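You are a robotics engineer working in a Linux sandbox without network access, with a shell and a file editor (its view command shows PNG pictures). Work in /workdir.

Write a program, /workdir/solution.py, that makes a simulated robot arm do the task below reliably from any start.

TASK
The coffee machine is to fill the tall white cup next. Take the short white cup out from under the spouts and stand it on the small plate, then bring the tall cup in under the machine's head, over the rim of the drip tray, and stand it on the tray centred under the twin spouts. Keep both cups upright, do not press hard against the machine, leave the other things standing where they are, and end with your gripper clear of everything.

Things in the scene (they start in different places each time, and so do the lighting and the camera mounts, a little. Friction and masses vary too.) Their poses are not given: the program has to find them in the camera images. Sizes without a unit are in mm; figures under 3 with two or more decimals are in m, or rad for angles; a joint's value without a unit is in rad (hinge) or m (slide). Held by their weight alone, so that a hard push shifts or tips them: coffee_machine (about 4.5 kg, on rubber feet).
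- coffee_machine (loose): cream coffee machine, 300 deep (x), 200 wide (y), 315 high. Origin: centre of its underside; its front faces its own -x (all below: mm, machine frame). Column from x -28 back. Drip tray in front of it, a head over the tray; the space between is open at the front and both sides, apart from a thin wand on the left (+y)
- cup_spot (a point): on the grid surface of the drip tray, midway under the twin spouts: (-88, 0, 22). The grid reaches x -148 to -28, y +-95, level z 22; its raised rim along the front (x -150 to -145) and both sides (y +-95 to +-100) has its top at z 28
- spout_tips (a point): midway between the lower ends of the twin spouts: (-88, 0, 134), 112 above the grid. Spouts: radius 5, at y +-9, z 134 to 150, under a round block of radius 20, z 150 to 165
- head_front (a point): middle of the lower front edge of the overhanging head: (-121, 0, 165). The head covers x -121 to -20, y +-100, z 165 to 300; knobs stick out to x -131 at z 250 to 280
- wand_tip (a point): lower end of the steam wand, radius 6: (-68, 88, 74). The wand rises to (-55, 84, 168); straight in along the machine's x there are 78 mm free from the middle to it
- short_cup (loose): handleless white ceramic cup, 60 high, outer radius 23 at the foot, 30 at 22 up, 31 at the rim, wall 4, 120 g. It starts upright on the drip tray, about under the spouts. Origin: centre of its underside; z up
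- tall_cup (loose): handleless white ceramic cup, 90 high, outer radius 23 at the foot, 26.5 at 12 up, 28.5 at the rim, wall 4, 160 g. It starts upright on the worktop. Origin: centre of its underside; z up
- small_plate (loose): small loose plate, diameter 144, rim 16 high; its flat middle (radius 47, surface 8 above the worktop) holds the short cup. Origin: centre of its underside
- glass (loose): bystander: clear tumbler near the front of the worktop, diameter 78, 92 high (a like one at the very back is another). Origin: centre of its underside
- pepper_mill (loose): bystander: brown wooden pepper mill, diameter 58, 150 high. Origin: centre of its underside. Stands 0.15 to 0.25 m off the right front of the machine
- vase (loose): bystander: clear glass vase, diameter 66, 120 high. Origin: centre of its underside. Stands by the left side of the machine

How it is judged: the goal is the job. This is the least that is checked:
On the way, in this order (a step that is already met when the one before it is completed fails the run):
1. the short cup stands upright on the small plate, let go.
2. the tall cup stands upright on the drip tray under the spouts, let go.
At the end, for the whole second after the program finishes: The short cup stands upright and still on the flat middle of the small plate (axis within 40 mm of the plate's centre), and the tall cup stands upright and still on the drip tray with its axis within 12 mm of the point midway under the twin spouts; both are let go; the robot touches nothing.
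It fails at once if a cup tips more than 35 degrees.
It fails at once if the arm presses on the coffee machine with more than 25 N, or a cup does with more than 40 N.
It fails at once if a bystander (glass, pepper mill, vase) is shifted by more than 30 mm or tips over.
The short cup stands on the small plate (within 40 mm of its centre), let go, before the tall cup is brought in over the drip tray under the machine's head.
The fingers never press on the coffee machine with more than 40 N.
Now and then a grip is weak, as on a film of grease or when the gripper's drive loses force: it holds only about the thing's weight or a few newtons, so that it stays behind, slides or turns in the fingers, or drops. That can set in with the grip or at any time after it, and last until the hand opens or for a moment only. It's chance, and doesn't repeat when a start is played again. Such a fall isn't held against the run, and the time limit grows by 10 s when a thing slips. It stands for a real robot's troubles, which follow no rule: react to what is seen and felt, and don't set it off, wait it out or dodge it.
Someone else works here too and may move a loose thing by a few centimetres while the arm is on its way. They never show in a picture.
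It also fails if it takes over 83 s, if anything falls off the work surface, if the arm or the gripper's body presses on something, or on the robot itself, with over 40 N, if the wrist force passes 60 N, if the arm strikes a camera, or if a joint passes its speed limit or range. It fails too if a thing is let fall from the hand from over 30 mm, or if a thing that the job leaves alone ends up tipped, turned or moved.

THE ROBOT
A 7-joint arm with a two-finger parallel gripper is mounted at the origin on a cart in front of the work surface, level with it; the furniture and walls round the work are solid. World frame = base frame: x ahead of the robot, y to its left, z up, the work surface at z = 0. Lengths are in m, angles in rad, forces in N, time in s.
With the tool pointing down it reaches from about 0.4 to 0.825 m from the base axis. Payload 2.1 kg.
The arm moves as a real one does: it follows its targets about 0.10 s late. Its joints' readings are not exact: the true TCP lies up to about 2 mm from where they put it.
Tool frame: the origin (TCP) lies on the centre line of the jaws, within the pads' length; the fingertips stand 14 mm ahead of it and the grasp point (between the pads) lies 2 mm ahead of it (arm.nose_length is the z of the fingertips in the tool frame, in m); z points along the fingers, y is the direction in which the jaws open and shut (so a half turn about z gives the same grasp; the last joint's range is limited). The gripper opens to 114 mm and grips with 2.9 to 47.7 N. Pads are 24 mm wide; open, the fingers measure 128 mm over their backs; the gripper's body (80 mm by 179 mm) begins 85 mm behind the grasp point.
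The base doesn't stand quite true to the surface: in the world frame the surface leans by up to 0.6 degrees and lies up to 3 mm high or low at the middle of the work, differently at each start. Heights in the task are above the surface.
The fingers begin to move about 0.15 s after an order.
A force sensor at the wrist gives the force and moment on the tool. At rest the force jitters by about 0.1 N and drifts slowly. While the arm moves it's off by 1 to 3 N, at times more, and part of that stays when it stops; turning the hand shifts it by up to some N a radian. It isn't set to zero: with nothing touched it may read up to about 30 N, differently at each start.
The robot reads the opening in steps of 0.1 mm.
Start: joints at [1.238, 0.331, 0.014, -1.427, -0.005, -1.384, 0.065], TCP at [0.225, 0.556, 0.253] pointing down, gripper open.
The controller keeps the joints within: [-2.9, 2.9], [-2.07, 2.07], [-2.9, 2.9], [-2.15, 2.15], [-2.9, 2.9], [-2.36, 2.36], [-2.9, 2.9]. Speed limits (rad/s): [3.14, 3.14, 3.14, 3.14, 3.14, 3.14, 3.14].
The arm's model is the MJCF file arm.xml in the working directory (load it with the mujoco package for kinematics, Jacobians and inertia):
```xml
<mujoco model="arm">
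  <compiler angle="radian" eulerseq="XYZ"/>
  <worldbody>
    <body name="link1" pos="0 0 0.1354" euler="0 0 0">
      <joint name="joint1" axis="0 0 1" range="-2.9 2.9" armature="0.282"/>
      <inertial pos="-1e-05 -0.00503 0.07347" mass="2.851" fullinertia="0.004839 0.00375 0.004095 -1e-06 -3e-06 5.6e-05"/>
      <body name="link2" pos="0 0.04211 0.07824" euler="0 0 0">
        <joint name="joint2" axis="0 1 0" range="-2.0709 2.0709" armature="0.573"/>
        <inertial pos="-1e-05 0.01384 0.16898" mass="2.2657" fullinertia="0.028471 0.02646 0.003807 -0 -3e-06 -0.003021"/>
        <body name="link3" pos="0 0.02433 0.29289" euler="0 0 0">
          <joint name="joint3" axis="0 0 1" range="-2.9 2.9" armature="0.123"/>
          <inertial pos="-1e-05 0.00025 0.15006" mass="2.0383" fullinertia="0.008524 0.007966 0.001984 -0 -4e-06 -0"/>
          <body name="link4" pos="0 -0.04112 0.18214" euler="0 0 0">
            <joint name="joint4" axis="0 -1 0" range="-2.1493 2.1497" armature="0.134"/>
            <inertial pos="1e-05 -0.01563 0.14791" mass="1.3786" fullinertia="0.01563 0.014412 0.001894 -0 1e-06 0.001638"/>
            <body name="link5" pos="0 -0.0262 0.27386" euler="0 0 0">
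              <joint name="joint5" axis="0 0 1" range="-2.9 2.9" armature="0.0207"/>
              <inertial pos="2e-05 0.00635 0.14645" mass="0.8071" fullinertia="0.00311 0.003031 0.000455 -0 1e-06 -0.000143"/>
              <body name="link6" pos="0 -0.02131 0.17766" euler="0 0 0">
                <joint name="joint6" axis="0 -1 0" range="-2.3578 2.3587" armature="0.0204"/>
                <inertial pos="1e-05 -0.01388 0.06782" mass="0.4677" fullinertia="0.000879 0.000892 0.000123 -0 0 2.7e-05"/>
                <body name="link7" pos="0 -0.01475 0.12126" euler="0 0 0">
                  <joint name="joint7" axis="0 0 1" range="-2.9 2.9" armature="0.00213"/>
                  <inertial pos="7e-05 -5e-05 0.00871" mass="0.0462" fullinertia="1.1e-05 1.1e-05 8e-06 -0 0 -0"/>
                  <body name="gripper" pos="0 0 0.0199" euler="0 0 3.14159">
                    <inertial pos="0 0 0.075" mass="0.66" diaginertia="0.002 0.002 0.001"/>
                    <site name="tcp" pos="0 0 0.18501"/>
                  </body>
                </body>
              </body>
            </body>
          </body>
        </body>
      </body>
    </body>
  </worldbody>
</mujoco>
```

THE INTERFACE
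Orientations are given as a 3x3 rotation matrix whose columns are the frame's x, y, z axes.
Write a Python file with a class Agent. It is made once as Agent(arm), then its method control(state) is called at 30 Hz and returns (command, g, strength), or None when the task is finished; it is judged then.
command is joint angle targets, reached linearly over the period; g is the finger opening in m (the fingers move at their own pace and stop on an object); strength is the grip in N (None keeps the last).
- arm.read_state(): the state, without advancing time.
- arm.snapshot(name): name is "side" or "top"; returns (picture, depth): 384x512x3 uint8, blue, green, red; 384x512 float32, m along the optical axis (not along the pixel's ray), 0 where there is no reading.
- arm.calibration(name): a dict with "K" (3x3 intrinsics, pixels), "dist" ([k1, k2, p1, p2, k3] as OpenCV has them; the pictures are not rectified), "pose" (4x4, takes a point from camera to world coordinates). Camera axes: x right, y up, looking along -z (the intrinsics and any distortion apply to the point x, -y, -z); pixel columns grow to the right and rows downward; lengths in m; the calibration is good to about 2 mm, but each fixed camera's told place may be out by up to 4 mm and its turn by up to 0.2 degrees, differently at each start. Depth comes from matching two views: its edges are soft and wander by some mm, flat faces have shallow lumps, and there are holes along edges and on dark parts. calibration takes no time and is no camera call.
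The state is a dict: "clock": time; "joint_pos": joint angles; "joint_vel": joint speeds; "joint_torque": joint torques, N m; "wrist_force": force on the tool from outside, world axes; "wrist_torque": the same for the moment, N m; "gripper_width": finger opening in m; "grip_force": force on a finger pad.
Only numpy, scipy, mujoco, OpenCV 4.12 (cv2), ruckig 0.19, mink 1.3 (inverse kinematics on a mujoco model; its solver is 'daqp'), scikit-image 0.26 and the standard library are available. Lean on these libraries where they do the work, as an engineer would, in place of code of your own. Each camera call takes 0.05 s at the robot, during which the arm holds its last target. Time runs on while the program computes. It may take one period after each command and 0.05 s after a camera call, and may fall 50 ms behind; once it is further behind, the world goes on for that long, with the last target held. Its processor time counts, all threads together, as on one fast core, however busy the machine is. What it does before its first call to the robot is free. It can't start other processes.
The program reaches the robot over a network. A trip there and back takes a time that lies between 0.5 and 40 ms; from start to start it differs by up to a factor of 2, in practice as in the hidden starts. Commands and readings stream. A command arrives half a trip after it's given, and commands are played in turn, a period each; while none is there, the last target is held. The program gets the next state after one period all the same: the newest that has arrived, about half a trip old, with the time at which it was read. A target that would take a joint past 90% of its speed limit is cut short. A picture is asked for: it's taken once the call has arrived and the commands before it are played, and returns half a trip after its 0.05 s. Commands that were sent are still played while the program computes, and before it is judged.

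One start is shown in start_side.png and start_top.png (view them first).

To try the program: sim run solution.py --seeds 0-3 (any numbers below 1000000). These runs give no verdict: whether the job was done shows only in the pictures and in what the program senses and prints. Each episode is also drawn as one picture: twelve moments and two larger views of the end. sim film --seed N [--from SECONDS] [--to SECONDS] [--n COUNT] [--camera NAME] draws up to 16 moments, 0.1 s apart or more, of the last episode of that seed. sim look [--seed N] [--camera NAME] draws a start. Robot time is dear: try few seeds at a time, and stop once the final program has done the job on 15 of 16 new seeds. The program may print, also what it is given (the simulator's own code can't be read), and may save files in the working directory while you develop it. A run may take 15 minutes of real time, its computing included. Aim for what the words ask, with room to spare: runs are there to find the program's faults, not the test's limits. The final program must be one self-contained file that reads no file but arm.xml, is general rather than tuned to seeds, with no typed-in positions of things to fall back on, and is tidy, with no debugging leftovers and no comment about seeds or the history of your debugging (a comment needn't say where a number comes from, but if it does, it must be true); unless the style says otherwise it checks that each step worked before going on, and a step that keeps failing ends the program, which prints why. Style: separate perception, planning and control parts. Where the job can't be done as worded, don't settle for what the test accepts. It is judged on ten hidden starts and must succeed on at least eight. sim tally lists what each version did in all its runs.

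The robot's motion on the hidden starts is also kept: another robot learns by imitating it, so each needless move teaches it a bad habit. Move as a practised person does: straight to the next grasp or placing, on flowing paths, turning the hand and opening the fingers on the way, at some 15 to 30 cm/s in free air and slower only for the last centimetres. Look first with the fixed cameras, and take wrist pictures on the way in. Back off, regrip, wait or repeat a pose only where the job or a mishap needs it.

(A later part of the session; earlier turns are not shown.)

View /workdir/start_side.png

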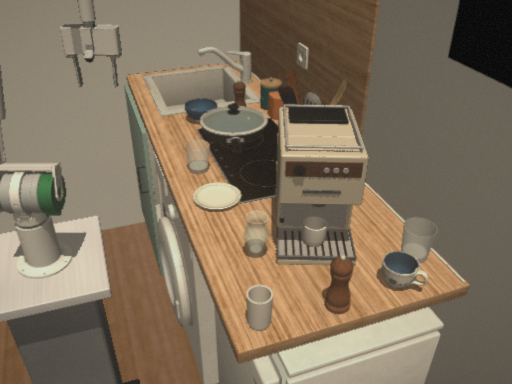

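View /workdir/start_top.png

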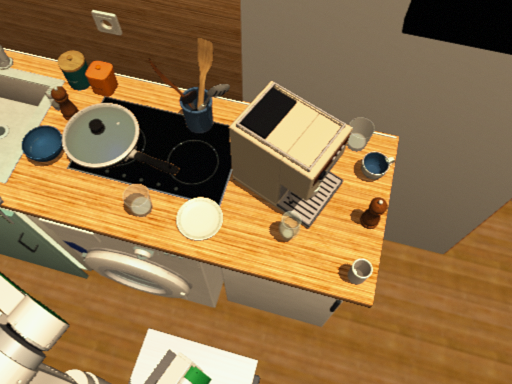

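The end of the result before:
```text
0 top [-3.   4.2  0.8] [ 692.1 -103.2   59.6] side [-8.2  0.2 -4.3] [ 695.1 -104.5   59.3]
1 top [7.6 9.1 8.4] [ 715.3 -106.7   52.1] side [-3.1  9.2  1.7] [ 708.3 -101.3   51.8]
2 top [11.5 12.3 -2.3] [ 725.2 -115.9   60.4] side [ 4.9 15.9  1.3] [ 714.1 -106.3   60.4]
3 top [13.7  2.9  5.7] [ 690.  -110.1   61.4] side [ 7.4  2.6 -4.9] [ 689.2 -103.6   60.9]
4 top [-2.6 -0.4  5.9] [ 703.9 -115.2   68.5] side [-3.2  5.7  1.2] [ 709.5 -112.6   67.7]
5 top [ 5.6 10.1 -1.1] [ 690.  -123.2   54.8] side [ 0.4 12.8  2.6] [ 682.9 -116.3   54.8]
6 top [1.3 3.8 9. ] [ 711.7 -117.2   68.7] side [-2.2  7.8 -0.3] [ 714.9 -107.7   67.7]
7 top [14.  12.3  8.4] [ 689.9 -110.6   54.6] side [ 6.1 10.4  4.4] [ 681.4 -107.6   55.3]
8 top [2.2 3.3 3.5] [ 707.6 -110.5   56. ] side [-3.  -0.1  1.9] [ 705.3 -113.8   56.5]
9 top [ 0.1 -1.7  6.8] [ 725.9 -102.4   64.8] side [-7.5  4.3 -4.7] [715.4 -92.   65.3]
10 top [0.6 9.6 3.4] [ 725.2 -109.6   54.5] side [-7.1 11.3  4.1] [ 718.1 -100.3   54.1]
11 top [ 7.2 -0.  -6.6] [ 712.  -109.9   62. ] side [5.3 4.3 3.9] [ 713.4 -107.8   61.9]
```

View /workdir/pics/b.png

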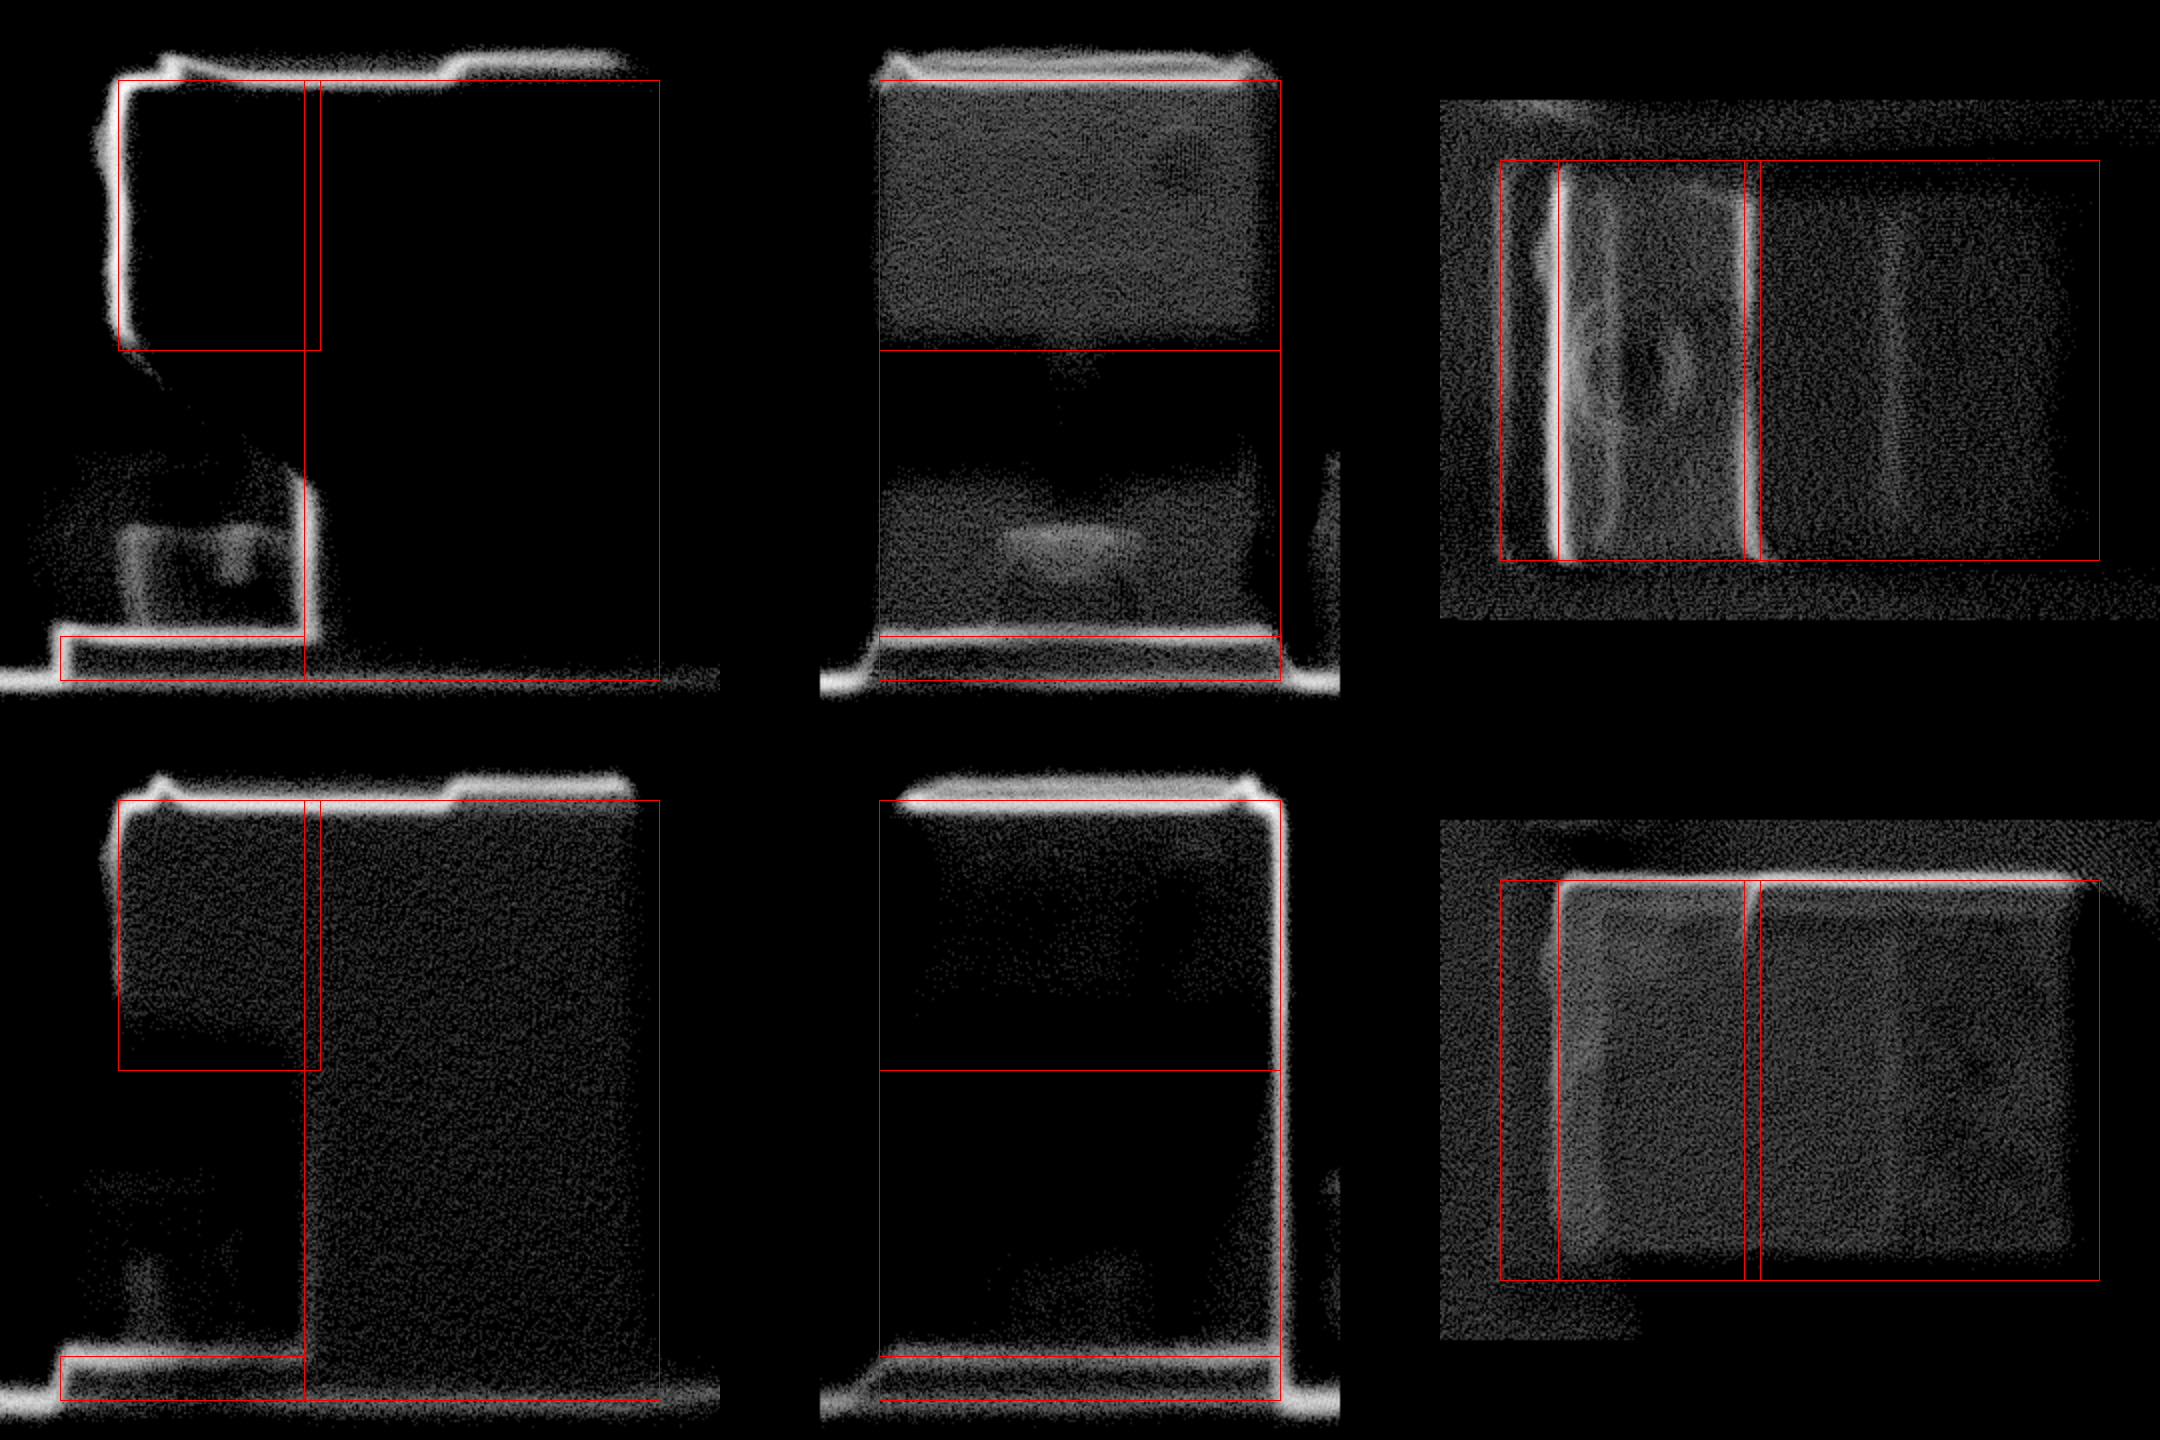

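```bash
cd /workdir; mkdir -p src; cat > src/a_model.py <<'E'
"""Swap the cups at the coffee machine: short cup to the plate, tall cup under the spouts.

The parts are: models of the things and the robot, perception, planning and control.
Everything is worked out in the surface frame (the world frame, levelled to the worktop).
A hand pose is (x, y, z, heading, pitch): the grasp point, and the direction of the fingers,
with the jaws opening horizontally and the hand's bracket on its underside.
"""
from dataclasses import dataclass

import cv2
import mink
import mujoco
import numpy as np
from scipy import ndimage
from scipy.interpolate import BSpline
from scipy.optimize import least_squares
from scipy.spatial import cKDTree
from scipy.spatial.transform import Rotation

DT = 1 / 30
MM = 1e-3


class StepFailed(Exception):
    """A step did not work; the message says why."""


# =========================================================================== models

def yaw_matrix(yaw):
    c, s = np.cos(yaw), np.sin(yaw)
    return np.array([[c, -s, 0], [s, c, 0], [0, 0, 1]])


def box_distance(points, boxes):
    """Signed distance to the nearest of some boxes (x0 x1 y0 y1 z0 z1), and its gradient."""
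    centre, half = (boxes[:, 1::2] + boxes[:, ::2]) / 2, (boxes[:, 1::2] - boxes[:, ::2]) / 2
    gap = np.abs(points.T[:, None] - centre.T[..., None]) - half.T[..., None]
    distance = np.sqrt((np.maximum(gap, 0) ** 2).sum(0)) + np.minimum(gap.max(0), 0)
    nearest, index = distance.argmin(0), np.arange(len(points))
    gap = gap[:, nearest, index].T
    gradient = np.maximum(gap, 0) + 1e-9 * (gap == gap.max(1, keepdims=True))
    gradient /= np.linalg.norm(gradient, axis=1, keepdims=True)
    return distance[nearest, index], np.copysign(gradient, points - centre[nearest])


@dataclass(frozen=True)
class Cup:
    name: str
    heights: tuple
    radii: tuple
    grip_height: float

    @property
    def height(self):
        return self.heights[-1]

    def radius(self, z):
        return np.interp(z, self.heights, self.radii)

    def wall_distance(self, points):
        """Signed distance of points in the cup's frame to its 4 mm wall."""
        z = points[:, 2]
        radial = np.abs(np.hypot(points[:, 0], points[:, 1]) - self.radius(z) + 2 * MM) - 2 * MM
        above = z - self.height
        return (np.hypot(np.maximum(radial, 0), np.maximum(above, 0))
                + np.minimum(np.maximum(radial, above), 0))

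    def outline(self):
        """Points round the foot, the middle and the rim."""
        turn = np.arange(8) * np.pi / 4
        return np.vstack([np.c_[self.radius(z) * np.cos(turn), self.radius(z) * np.sin(turn), [z] * 8]
                          for z in (0, self.height / 2, self.height)])


SHORT = Cup("short cup", (0, 22 * MM, 60 * MM), (23 * MM, 30 * MM, 31 * MM), 38 * MM)
TALL = Cup("tall cup", (0, 12 * MM, 90 * MM), (23 * MM, 26.5 * MM, 28.5 * MM), 60 * MM)
PLATE_RADIUS, PLATE_RIM, PLATE_FLOOR = 72 * MM, 16 * MM, 8 * MM


class Machine:
    """The coffee machine at a place (x, y, yaw) on the worktop."""

    FACES = MM * np.array([[-28, 150, -100, 100, 0, 300],       # column
                           [-121, 150, -100, 100, 165, 300],    # head
                           [-150, 150, -100, 100, 0, 22]])      # drip tray
    SOLID = np.vstack([FACES, MM * np.array([
        [-131, 150, -100, 100, 250, 315],                       # knobs and top rail
        [-150, -145, -100, 100, 0, 28],                         # tray rims
        [-150, -28, 95, 100, 0, 28],
        [-150, -28, -100, -95, 0, 28],
        [-93, -83, -14, 14, 134, 170],                          # spouts
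        [-108, -68, -20, 20, 150, 170],                         # spout block
        [-74, -49, 78, 94, 74, 170]])])                         # steam wand
    CUP_SPOT = MM * np.array([-88, 0, 22])

    def __init__(self, place):
        self.place = np.array(place, float)
        self.yaw = self.place[2]
        self.origin = np.array([place[0], place[1], 0.0])
        self.axes = yaw_matrix(self.yaw)
        self.cup_spot = self.origin + self.axes @ self.CUP_SPOT

    def local(self, points):
        return (points - self.origin) @ self.axes

    def covers(self, points, margin=0.0):
        """Whether points lie over the machine's footprint, grown by a margin."""
        local = np.abs(self.local(points))
        return (local[..., 0] < 0.15 + margin) & (local[..., 1] < 0.1 + margin)

    def distance(self, points, boxes=SOLID):
        distance, gradient = box_distance(self.local(points), boxes)
        return distance, gradient @ self.axes.T


def hand_axes(poses):
    """Tool axes for one hand pose or for an array of them."""
    poses = np.asarray(poses)
    ch, sh = np.cos(poses[..., 3]), np.sin(poses[..., 3])
    cp, sp = np.cos(poses[..., 4]), np.sin(poses[..., 4])
    return np.stack([np.stack([ch * sp, sh * sp, cp], -1), np.stack([sh, -ch, 0 * ch], -1),
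                     np.stack([ch * cp, sh * cp, -sp], -1)], -1)


GRASP_AHEAD = 2 * MM        # of the TCP
WRIST_BEHIND = 328 * MM     # from the grasp point back to the axis of joint 6


def hand_spheres(opening):
    """Spheres (x, y, z, radius) that fill the hand, in tool axes about the grasp point."""
    body = [(x, y, z, 13) for x in (-13, 13) for y in np.linspace(-78, 78, 7)
            for z in (-99, -123, -148, -173)]
    bracket = [(-42, 0, -98, 16)]
    fingers = [(x, side * (opening / MM / 2 + 5), z, 7) for side in (-1, 1) for x in (-6, 6)
               for z in (6, -18, -42, -66)]
    wrist = [(0, 0, z, 32) for z in (-210, -245, -280)] + [(0, 0, -WRIST_BEHIND / MM, 55)]
    return MM * np.array(body + bracket + fingers + wrist)


class Robot:
    """The arm's kinematics in the surface frame. Joint 3 is kept at zero, so the elbow stays up."""

    LINK_RADII = (("link2", "link4", 0.075), ("link4", "link6", 0.06))

    def __init__(self):
        self.model = mujoco.MjModel.from_xml_path("arm.xml")
        self.data = mujoco.MjData(self.model)
        self.configuration = mink.Configuration(self.model)
        self.tool_task = mink.FrameTask("tcp", "site", position_cost=1.0, orientation_cost=0.3)
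        self.elbow_task = mink.PostureTask(self.model, cost=0.1 * np.eye(7)[2])
        self.elbow_task.set_target(np.zeros(7))
        self.limits = [mink.ConfigurationLimit(self.model, min_distance_from_limits=0.04)]
        self.surface = np.eye(4)    # surface frame to world
        self.shoulder = np.array([0, 0, self.model.body("link1").pos[2] + self.model.body("link2").pos[2]])

    def to_surface(self, points):
        return (points - self.surface[:3, 3]) @ self.surface[:3, :3]

    def tool(self, q):
        """Grasp point and tool axes."""
        self.data.qpos[:] = q
        mujoco.mj_kinematics(self.model, self.data)
        axes = self.surface[:3, :3].T @ self.data.site_xmat[0].reshape(3, 3)
        return self.to_surface(self.data.site_xpos[0]) + GRASP_AHEAD * axes[:, 2], axes

    def pose(self, q):
        point, axes = self.tool(q)
        return np.r_[point, np.arctan2(axes[0, 1], -axes[1, 1]), np.arctan2(-axes[2, 2], axes[2, 0])]

    def solve(self, pose, q, steps=2):
        """Joint angles for a hand pose, starting from the nearby angles q."""
        axes = self.surface[:3, :3] @ hand_axes(pose)
        tcp = self.surface[:3, :3] @ pose[:3] + self.surface[:3, 3] - GRASP_AHEAD * axes[:, 2]
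        self.tool_task.set_target(mink.SE3.from_rotation_and_translation(mink.SO3.from_matrix(axes), tcp))
        self.configuration.update(q)
        for _ in range(steps):
            step = mink.solve_ik(self.configuration, [self.tool_task, self.elbow_task], 1.0, "daqp",
                                 damping=1e-5, limits=self.limits)
            self.configuration.integrate_inplace(step, 1.0)
        return self.configuration.q.copy()

    def spheres(self, q, opening):
        """Spheres (x, y, z, radius) that fill the hand and the arm."""
        point, axes = self.tool(q)
        hand = hand_spheres(opening)
        parts = [np.c_[point + hand[:, :3] @ axes.T, hand[:, 3]]]
        for first, last, radius in self.LINK_RADII:
            centres = np.linspace(self.data.body(first).xpos, self.data.body(last).xpos, 10)
            parts.append(np.c_[self.to_surface(centres), [radius] * 10])
        return np.vstack(parts)


E
cat > src/b_perc.py <<'E'
# =========================================================================== perception

WORK_RADII = (0.33, 1.0)    # the ring round the base in which things are looked for


def in_work_ring(points):
    radius = np.hypot(points[..., 0], points[..., 1])
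    return (radius > WORK_RADII[0]) & (radius < WORK_RADII[1]) & (points[..., 0] > 0)


def thin(points, count):
    return points[::len(points) // count + 1]


def levelling(plane, pivot):
    """The transform from the surface frame to a frame in which the surface is z = a x + b y + c."""
    transform = np.eye(4)
    transform[:3, :3] = Rotation.from_rotvec([plane[1], -plane[0], 0]).as_matrix()
    transform[:3, 3] = np.r_[pivot, plane @ np.r_[pivot, 1]] - transform[:3, :3] @ np.r_[pivot, 0]
    return transform


class Camera:
    """A fixed depth camera. Its pose is corrected once the worktop and the machine are seen."""

    def __init__(self, calibration, shape=(384, 512)):
        self.K, self.dist = calibration["K"], calibration["dist"]
        self.pose = calibration["pose"] @ np.diag([1.0, -1, -1, 1])
        pixels = np.dstack(np.mgrid[:shape[0], :shape[1]][::-1]).astype(np.float32)
        rays = cv2.undistortPoints(pixels.reshape(-1, 1, 2), self.K, self.dist).reshape(*shape, 2)
        self.rays = np.dstack([rays, np.ones(shape, np.float32)])

    @property
    def centre(self):
        return self.pose[:3, 3]

    def unproject(self, depth):
        return cv2.transform(self.rays * depth[..., None], self.pose[:3])

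    def project(self, points):
        """Pixel columns, pixel rows and depths of points."""
        x, y, z = ((points - self.centre) @ self.pose[:3, :3]).T
        z = np.maximum(z, 0.05)
        scale = (1 + self.dist[0] * (x * x + y * y) / z ** 2) / z
        return self.K[0, 0] * x * scale + self.K[0, 2], self.K[1, 1] * y * scale + self.K[1, 2], z


class View:
    """One picture, with the robot and the unreliable depth along edges blanked out."""

    def __init__(self, camera, picture, depth, robot_spheres):
        self.camera, self.picture = camera, picture
        window = np.ones((3, 3), np.uint8)
        near = cv2.erode(depth, window)
        sound = (near > 0) & (cv2.dilate(depth, window) - near < 0.035)
        robot = np.zeros(depth.shape, np.uint8)
        columns, rows, ranges = camera.project(robot_spheres[:, :3])
        for u, v, radius in zip(columns, rows, camera.K[0, 0] * (robot_spheres[:, 3] + 0.012) / ranges):
            cv2.circle(robot, (round(u), round(v)), round(radius), 1, -1)
        self.depth = np.where(sound & (robot == 0), depth, 0)
        points = camera.unproject(depth)
        useful = sound & (np.abs(points[..., 2] - 0.16) < 0.19)
        points, hidden = points[useful].astype(float), robot[useful] > 0
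        inside = in_work_ring(points)
        self.points = points[inside & ~hidden]
        self.raised = self.points[self.points[:, 2] > 0.018]
        self.at_robot = points[inside & hidden]

    def sample(self, points):
        """Colours and measured depths (0: unknown) where points appear, and the points' depths."""
        columns, rows, ranges = self.camera.project(points)
        rows = np.clip(np.rint(rows).astype(int), -1, self.depth.shape[0])
        columns = np.clip(np.rint(columns).astype(int), -1, self.depth.shape[1])
        seen = (rows >= 0) & (rows < self.depth.shape[0]) & (columns >= 0) & (columns < self.depth.shape[1])
        rows, columns = rows * seen, columns * seen
        return self.picture[rows, columns], self.depth[rows, columns] * seen, ranges


class Raster:
    """Square cells that cover part of the worktop."""

    def __init__(self, low, high, cell):
        self.low, self.cell = np.array(low[:2], float), cell
        self.shape = tuple(np.ceil((np.array(high[:2]) - self.low) / cell).astype(int))

    def count(self, points):
        index = np.floor((points[:, :2] - self.low) / self.cell).astype(int)
        index = index[((index >= 0) & (index < self.shape)).all(1)]
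        flat = np.bincount(np.ravel_multi_index(index.T, self.shape), minlength=np.prod(self.shape))
        return flat.reshape(self.shape).astype(np.float32)

    def centres(self, index):
        return self.low + (np.asarray(index) + 0.5) * self.cell

    def correlate(self, image, reach, profile):
        """Correlate with a round kernel, given as a function of the radius."""
        steps = np.arange(-round(reach / self.cell), round(reach / self.cell) + 1) * self.cell
        kernel = profile(np.hypot(*np.meshgrid(steps, steps))).astype(np.float32)
        return cv2.filter2D(image, -1, kernel, borderType=cv2.BORDER_CONSTANT)


def fit_worktop(points):
    """The plane (a, b, c) of the worktop, and the points that lie on it."""
    points = thin(points[(np.abs(points[:, 2]) < 0.025) & (np.hypot(*points[:, :2].T) < 0.85)], 8000)
    if len(points) < 500:
        raise StepFailed("the worktop is not in sight")
    terms, on = np.c_[points[:, :2], np.ones(len(points))], np.ones(len(points), bool)
    for tolerance in (10 * MM, 6 * MM, 5 * MM, 4 * MM):
        plane = np.linalg.lstsq(terms[on], points[on, 2], rcond=None)[0]
        on = np.abs(terms @ plane - points[:, 2]) < tolerance
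    return plane, points[on]


def fit_machine(points, machine, gates=(50 * MM, 20 * MM, 8 * MM), free=(0, 1, 2)):
    """Refine the machine's place against its upright faces; None if too little of it is seen."""
    points = points[machine.covers(points, gates[0]) & (points[:, 2] < 0.29)]
    free = list(free)
    for gate in gates:
        near = points[points[:, 2] > 0.17] if gate > 10 * MM else points[points[:, 2] > 0.035]
        near = thin(near, 400 if gate > 10 * MM else 1500)
        near = near[np.abs(machine.distance(near, Machine.FACES)[0]) < gate]
        if len(near) < 100:
            return None
        for _ in range(4):
            distance, normal = machine.distance(near, Machine.FACES)
            slopes = np.c_[normal[:, :2], np.cross(near - machine.origin, normal)[:, 2]][:, free]
            weight = 1 / np.hypot(1, distance / (gate / 3))
            place = machine.place.copy()
            place[free] += np.linalg.lstsq(slopes * weight[:, None], distance * weight, rcond=1e-3)[0]
            machine = Machine(place)
    return machine


def find_machine(points):
    """Find the machine by its flat top; its front is the end that has the drip tray."""
    raster = Raster((0, -WORK_RADII[1]), (WORK_RADII[1],) * 2, 8 * MM)
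    top = raster.count(points[np.abs(points[:, 2] - 0.305) < 0.02]) > 0
    labels, count = ndimage.label(ndimage.binary_opening(ndimage.binary_closing(top), np.ones((7, 7))))
    if count == 0:
        raise StepFailed("the coffee machine is not in sight")
    cells = np.argwhere(labels == np.bincount(labels[labels > 0]).argmax())
    centre, sides, angle = cv2.minAreaRect(raster.centres(cells).astype(np.float32))
    yaw = np.radians(angle) + (np.pi / 2 if sides[1] > sides[0] else 0)
    fits = [fit_machine(points, Machine([*centre, (turn + np.pi) % (2 * np.pi) - np.pi]))
            for turn in (yaw, yaw + np.pi)]
    fits = [fit for fit in fits if fit is not None]
    if not fits:
        raise StepFailed("nothing in sight has the coffee machine's shape")
    low = thin(points[points[:, 2] < 0.16], 5000)
    return max(fits, key=lambda fit: np.sum(np.abs(fit.distance(low, Machine.FACES)[0]) < 5 * MM))


def frontal_offset(points, machine):
    """How far a camera that faces the machine sees it from where it is; None if it cannot tell."""
    local = machine.local(points)
    front = local[(np.abs(local - [-0.121, 0, 0.225]) < [0.025, 0.125, 0.055]).all(1)]
    if len(front) < 300:
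        return None
    across = np.percentile(front[:, 1], [3, 97]).mean()
    return machine.axes @ [np.median(front[front[:, 2] < 0.245, 0]) + 0.121, across, 0]


def fit_cup(points, cup, foot, free=(0, 1), growth=0.0):
    """Refine (x, y, z of the foot, excess radius) of an upright cup; also return the residuals."""
    values, free = np.r_[foot, growth], list(free)

    def residuals(trial):
        values[free] = trial
        local = points - values[:3]
        local[:, :2] *= 1 - values[3] / np.maximum(np.hypot(local[:, :1], local[:, 1:2]), 0.01)
        return cup.wall_distance(local)

    result = least_squares(residuals, values[free], loss="cauchy", f_scale=2.5 * MM, x_scale=MM,
                           xtol=1e-4, ftol=1e-3, max_nfev=12)
    return values, residuals(result.x)


class Scene:
    """Where things are. `survey` finds everything; `update` follows it in later pictures."""

    def __init__(self, calibrations):
        self.cameras = {name: Camera(calibration) for name, calibration in calibrations.items()}
        self.views = {}
        self.machine = None
        self.plate = None
        self.cups = {SHORT: None, TALL: None}   # the foot of each cup, as last seen or put down
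        self.clutter = np.empty((0, 3))
        self.clutter_tree = None
        self.worktop = None

    def see(self, name, shot, robot_spheres):
        self.views[name] = View(self.cameras[name], *shot, robot_spheres)

    def raised(self):
        return np.vstack([view.raised for view in self.views.values()])

    def survey(self, shots, robot_spheres):
        """Level and align the cameras and find everything. Returns surface frame to world."""
        planes, flats = {}, {}
        for name, shot in shots.items():
            self.see(name, shot, robot_spheres)
            planes[name], flats[name] = fit_worktop(self.views[name].points)
        pivot = flats["top"][:, :2].mean(0)
        for name, camera in self.cameras.items():
            camera.pose = np.linalg.inv(levelling(planes[name], pivot)) @ camera.pose
            self.see(name, shots[name], robot_spheres)
        self.machine = find_machine(self.views["top"].raised)
        offset = frontal_offset(self.views["side"].raised, self.machine)
        if offset is not None:
            for name, share in (("top", 0.5), ("side", -0.5)):
                self.cameras[name].pose[:3, 3] += share * offset
                self.see(name, shots[name], robot_spheres)
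            self.machine = Machine(self.machine.place + offset / 2)
        self.worktop = cv2.convexHull(flats["top"][:, :2].astype(np.float32))[:, 0].astype(float)
        if not self.find_plate():
            raise StepFailed("the plate is not in sight")
        for cup in self.cups:
            if not self.find_cup(cup):
                raise StepFailed(f"the {cup.name} is not in sight")
        self.update_clutter()
        # The surface is known to lie within 3 mm of z = 0, which is closer than the cameras tell.
        plane = np.mean(list(planes.values()), 0)
        height = plane @ np.r_[pivot, 1]
        plane[2] += np.clip(0.3 * height, -3 * MM, 3 * MM) - height
        return levelling(plane, pivot)

    def support(self, points):
        """Height of what a cup would stand on: the tray, the plate or the worktop."""
        on_plate = np.linalg.norm(points[..., :2] - self.plate[:2], axis=-1) < PLATE_RADIUS - 0.01
        return np.where(self.machine.covers(points), Machine.CUP_SPOT[2], PLATE_FLOOR * on_plate)

    def find_machine(self):
        fit = fit_machine(self.raised(), self.machine)
        if fit is not None:
            self.machine = fit
        return fit is not None

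    def find_plate(self):
        """Match a pale, slightly raised disc in the view from above; hidden parts count for nothing."""
        if self.plate is None:
            raster = Raster(self.worktop.min(0) - 0.05, self.worktop.max(0) + 0.05, 5 * MM)
        else:
            raster = Raster(self.plate - 0.17, self.plate + 0.17, 4 * MM)
        cells = raster.centres(np.argwhere(np.ones(raster.shape)))
        cells = np.c_[cells, np.full(len(cells), PLATE_RIM - 2 * MM)]
        votes = np.zeros(len(cells), np.float32)
        for name in ("side", "top"):
            view = self.views[name]
            colours, depths, ranges = view.sample(cells)
            height = cells[:, 2] + (1 - depths / ranges) * (view.camera.centre[2] - cells[:, 2])
            _, saturation, value = cv2.cvtColor(colours[None], cv2.COLOR_BGR2HSV)[0].T
            known = (depths > 0) & (height < PLATE_RIM + 10 * MM)
            wood = known & (np.abs(height) < 3 * MM) & (value > 70)
            if wood.sum() < 50:
                continue
            pale = ((saturation < 0.7 * np.percentile(saturation[wood], 60))
                    & (value > 0.55 * np.median(value[wood])) & (height > 2 * MM))
            votes[known] = np.where(pale, 1, -1)[known]
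        score = raster.correlate(votes.reshape(raster.shape), PLATE_RADIUS + 0.02,
                                 lambda r: 1.0 * (r < PLATE_RADIUS) - (np.abs(r - PLATE_RADIUS - 0.01) < 0.01))
        best = np.unravel_index(score.argmax(), raster.shape)
        inside = np.linalg.norm(cells[:, :2] - raster.centres(best), axis=1) < PLATE_RADIUS
        if np.mean(votes[inside] > 0) < 0.3 or np.mean(votes[inside] < 0) > 0.25:
            return False
        self.plate = np.r_[raster.centres(best), PLATE_FLOOR]
        return True

    def find_cup(self, cup, anywhere=False):
        """Find a standing cup near its last place, or anywhere, by its radius and its height."""
        last = None if anywhere else self.cups[cup]
        if last is None:
            raster = Raster(self.worktop.min(0), self.worktop.max(0), 4 * MM)
        else:
            raster = Raster(last - 0.13, last + 0.13, 4 * MM)
        points = self.raised()
        points = points[(points[:, 2] < 0.15) & (points[:, :2] > raster.low).all(1)
                        & (points[:, :2] < raster.centres(raster.shape)).all(1)]
        if len(points) == 0:
            return False
        points = points[self.machine.distance(points, Machine.FACES)[0] > 9 * MM]
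        height, radius = points[:, 2] - self.support(points), cup.radii[-1] - 2 * MM
        wall = raster.count(points[(height > 0.018) & (height < cup.height + 0.008)])
        score = raster.correlate(np.sqrt(wall), radius + 0.02, lambda r: 1.0 * (np.abs(r - radius) < 5 * MM)
                                 - 0.7 * (np.abs(r - radius - 0.013) < 5 * MM))
        score -= raster.correlate(np.sqrt(raster.count(points[height > cup.height + 0.014])), radius,
                                  lambda r: 2.0 * (r < radius))
        peaks = np.argwhere((score == ndimage.maximum_filter(score, 11)) & (score > 10))
        for peak in sorted(peaks, key=lambda index: -score[tuple(index)])[:8]:
            foot = self.check_cup(points, cup, np.r_[raster.centres(peak), 0])
            if foot is not None:
                self.cups[cup] = foot
                return True
        return False

    def check_cup(self, points, cup, foot):
        """The cup's foot, if the points about a guess have the cup's shape."""
        foot[2] = self.support(foot)
        local = points - foot
        points = points[(np.hypot(*local[:, :2].T) < cup.radii[-1] + 0.014) & (local[:, 2] > 0.014)]
        if len(points) < 60 or abs(np.percentile(points[:, 2], 98) - foot[2] - cup.height) > 0.012:
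            return None
        points = thin(points, 400)
        if abs(fit_cup(points, cup, foot, free=(0, 1, 3))[0][3]) > 5 * MM:
            return None
        values, residuals = fit_cup(points, cup, foot)
        return values[:3] if np.mean(np.abs(residuals) < 5 * MM) > 0.65 else None

    def find_held_cup(self, cup, foot, grasp_point, axes):
        """Where the cup in the hand is seen from above, given where it should be; None if unclear."""
        view = self.views["top"]
        points = np.vstack([view.raised, view.at_robot])
        local, tool = points - foot, (points - grasp_point) @ axes
        on_finger = (np.abs(tool[:, 0]) < 0.018) & (np.abs(tool[:, 1]) > cup.radii[-1] - 4 * MM)
        points = points[(np.hypot(*local[:, :2].T) < cup.radii[-1] + 0.018) & ~on_finger
                        & (local[:, 2] > 0.015) & (local[:, 2] < cup.height + 0.02)]
        if len(points) < 50:
            return None
        values, residuals = fit_cup(points, cup, foot, free=(0, 1))
        if np.mean(np.abs(residuals) < 5 * MM) < 0.6:
            return None
        rim = np.percentile(points[np.abs(residuals) < 5 * MM, 2], 97)
        return np.r_[values[:2], rim - cup.height]

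    def update_clutter(self, held_foot=None):
        """Keep a cloud of all other things: drop what is now seen to be gone and add what is seen."""
        kept = self.clutter
        for view in self.views.values():
            _, depths, ranges = view.sample(kept)
            kept = kept[depths < ranges + 0.03]
        points = self.raised()
        points = points[(points[:, 2] > 0.026) & (points[:, 2] < 0.3)]
        points = points[~self.machine.covers(points, 0.014)]
        for cup, foot in self.cups.items():
            points = points[np.hypot(*(points - foot)[:, :2].T) > cup.radii[-1] + 0.02]
        if held_foot is not None:
            points = points[np.hypot(*(points - held_foot)[:, :2].T) > 0.06]
        points = np.vstack([points, kept, kept])
        keys = np.floor(points / (9 * MM)).astype(np.int64) @ [1 << 20, 1 << 10, 1]
        _, first, count = np.unique(keys, return_index=True, return_counts=True)
        self.clutter = points[first[count > 1]]
        self.clutter_tree = cKDTree(self.clutter, balanced_tree=False)


E
cat > dev/t_perc.py <<'E'
import sys,time,os;sys.path.insert(0,'/workdir/dev');os.chdir('/workdir')
from common import load
exec(open('src/a_model.py').read()+open('src/b_perc.py').read())
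np.set_printoptions(precision=1,suppress=True,linewidth=200)
rob=Robot();tiles=[]
for i in range(12):
    d=load(i);sc=Scene({n:d[n+'_cal'] for n in('side','top')});sp=rob.spheres(d['state']['joint_pos'],.114)
    t=time.process_time();S=sc.survey({n:d[n][0] for n in('side','top')},sp);t1=time.process_time()-t
    M=sc.machine;L=lambda p:(M.local(p)-M.CUP_SPOT*[1,1,0])*1000
    hi=sc.clutter[sc.clutter[:,2]>.13];l=L(hi);mill=l[(l[:,0]<-100)&(l[:,0]>-350)&(abs(l[:,1])<200)].mean(0)
    hi=sc.clutter[sc.clutter[:,2]>.1];l=L(hi);vase=l[(abs(l[:,0])<150)&(abs(l[:,1]-170)<100)].mean(0)
    print(i,'%.2f'%t1,M.place*[1e3,1e3,57.3],'short',L(sc.cups[SHORT]),'tall',sc.cups[TALL]*1e3,'plate',sc.plate*1e3,'mill',mill,'vase',vase,len(sc.clutter))
    old=(M.place.copy(),sc.cups[SHORT].copy(),sc.cups[TALL].copy(),sc.plate.copy());ts=[]
    for f in(lambda:[sc.see(n,d[n][1],sp) for n in('side','top')],sc.find_machine,sc.find_plate,lambda:sc.find_cup(SHORT),lambda:sc.find_cup(TALL),sc.update_clutter):
        t=time.process_time();r=f();ts.append((time.process_time()-t)*1e3);assert r is not False
    per=[]
    for c in(SHORT,TALL):
        e=[]
        for n in('side','top'):
            p=sc.views[n].raised;l=p-sc.cups[c];p=p[(np.hypot(l[:,0],l[:,1])<.042)&(l[:,2]>.014)&(l[:,2]<c.height+.01)]
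            e.append(fit_cup(p,c,sc.cups[c])[0][:3] if len(p)>10 else np.full(3,np.nan))
        per.append(((e[0]-e[1])@M.axes)[:2]*1e3)
    print('    again',(sc.machine.place-old[0])*[1e3,1e3,57.3],(sc.cups[SHORT]-old[1])*1e3,(sc.cups[TALL]-old[2])*1e3,(sc.plate-old[3])*1e3,np.array(ts),'side-top',*per)
    row=[]
    for n in('side','top'):
        im=cv2.resize(d[n][0][0],None,fx=4,fy=4,interpolation=cv2.INTER_CUBIC);cam=sc.cameras[n]
        def dr(P):
            u,v,_=cam.project(P)
            for a,b in zip(u,v): cv2.circle(im,(round(a*4+1.5),round(b*4+1.5)),1,(0,0,255),-1)
        a=np.linspace(0,6.28,24);ring=np.c_[np.cos(a),np.sin(a),0*a]
        for c in(SHORT,TALL): dr(sc.cups[c]+ring*c.radii[-1]+[0,0,c.height])
        dr(sc.plate+ring*.072+[0,0,.008])
        for z,x in((.3,-.121),(.028,-.15)):
            for A,B in(([x,-.1,z],[x,.1,z]),([x,.1,z],[0,.1,z]),([x,-.1,z],[0,-.1,z])): dr(np.linspace(A,B,16)@M.axes.T+M.origin)
        for p,h in((M.cup_spot+[0,0,.1],220),(sc.cups[TALL]+[0,0,.07],80),(sc.plate,140)):
            u,v,_=cam.project(p[None]);row.append(cv2.resize(cv2.getRectSubPix(im,(h*2,h*2),(u[0]*4,v[0]*4)),(340,340)))
    tiles.append(np.hstack(row))
cv2.imwrite('pics/a.png',np.vstack(tiles[:5]))
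E
OMP_NUM_THREADS=1 python dev/t_perc.py
```

View /workdir/pics/a.png

```text
0 0.21 [ 694.7 -104.2   59.7] short [ 5.1 -4.  22. ] tall [493.1 119.9   0. ] plate [ 423.  -371.2    8. ] mill [-210.   -65.6  135.1] vase [-31.1 147.  108.4] 4605
    again [ 0.5 -0.7 -0.1] [ 0.1 -0.   0. ] [ 1.7 -1.6  0. ] [0. 0. 0.] [23.4 11.2  4.6 12.4 16.  10. ] side-top [ 0.8 -2.5] [0.9 0.1]
1 0.19 [ 716.1 -104.1   52.3] short [ 2.7 11.7 22. ] tall [494.2 119.2   0. ] plate [ 444.5 -383.1    8. ] mill [-179.1  -83.1  136.7] vase [ -3.  147.2 108.8] 4421
    again [-0.5 -0.8 -0.2] [0.2 0.1 0. ] [ 0.1 -0.   0. ] [0. 0. 0.] [22.2 10.7  4.2 13.1 13.1  9.7] side-top [-3.5 -3.9] [ 0.5 -3.1]
2 0.19 [ 725.5 -110.2   60.6] short [-0.4  2.1 22. ] tall [ 425.7 -357.7    0. ] plate [476.4 316.5   8. ] mill [-190.2  -44.9  137.3] vase [-35.  153.  108.2] 3917
    again [ 0.2 -0.7 -0.4] [ 2.2 -1.8  0. ] [-0.1  0.   0. ] [0. 0. 0.] [22.3 10.9  4.6 18.9 12.8  8.7] side-top [ 0.1 -1. ] [-1.6 -0.7]
3 0.19 [ 695.  -107.1   61.9] short [-5.6  2.4 22. ] tall [458.1 334.2   0. ] plate [ 453.6 -379.3    8. ] mill [-202.4  -75.   135.4] vase [-27.5 144.4 108. ] 4555
Traceback (most recent call last):
  File "/workdir/dev/t_perc.py", line 15, in <module>
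    t=time.process_time();r=f();ts.append((time.process_time()-t)*1e3);assert r is not False
                                                                              ^^^^^^^^^^^^^^
AssertionError
```

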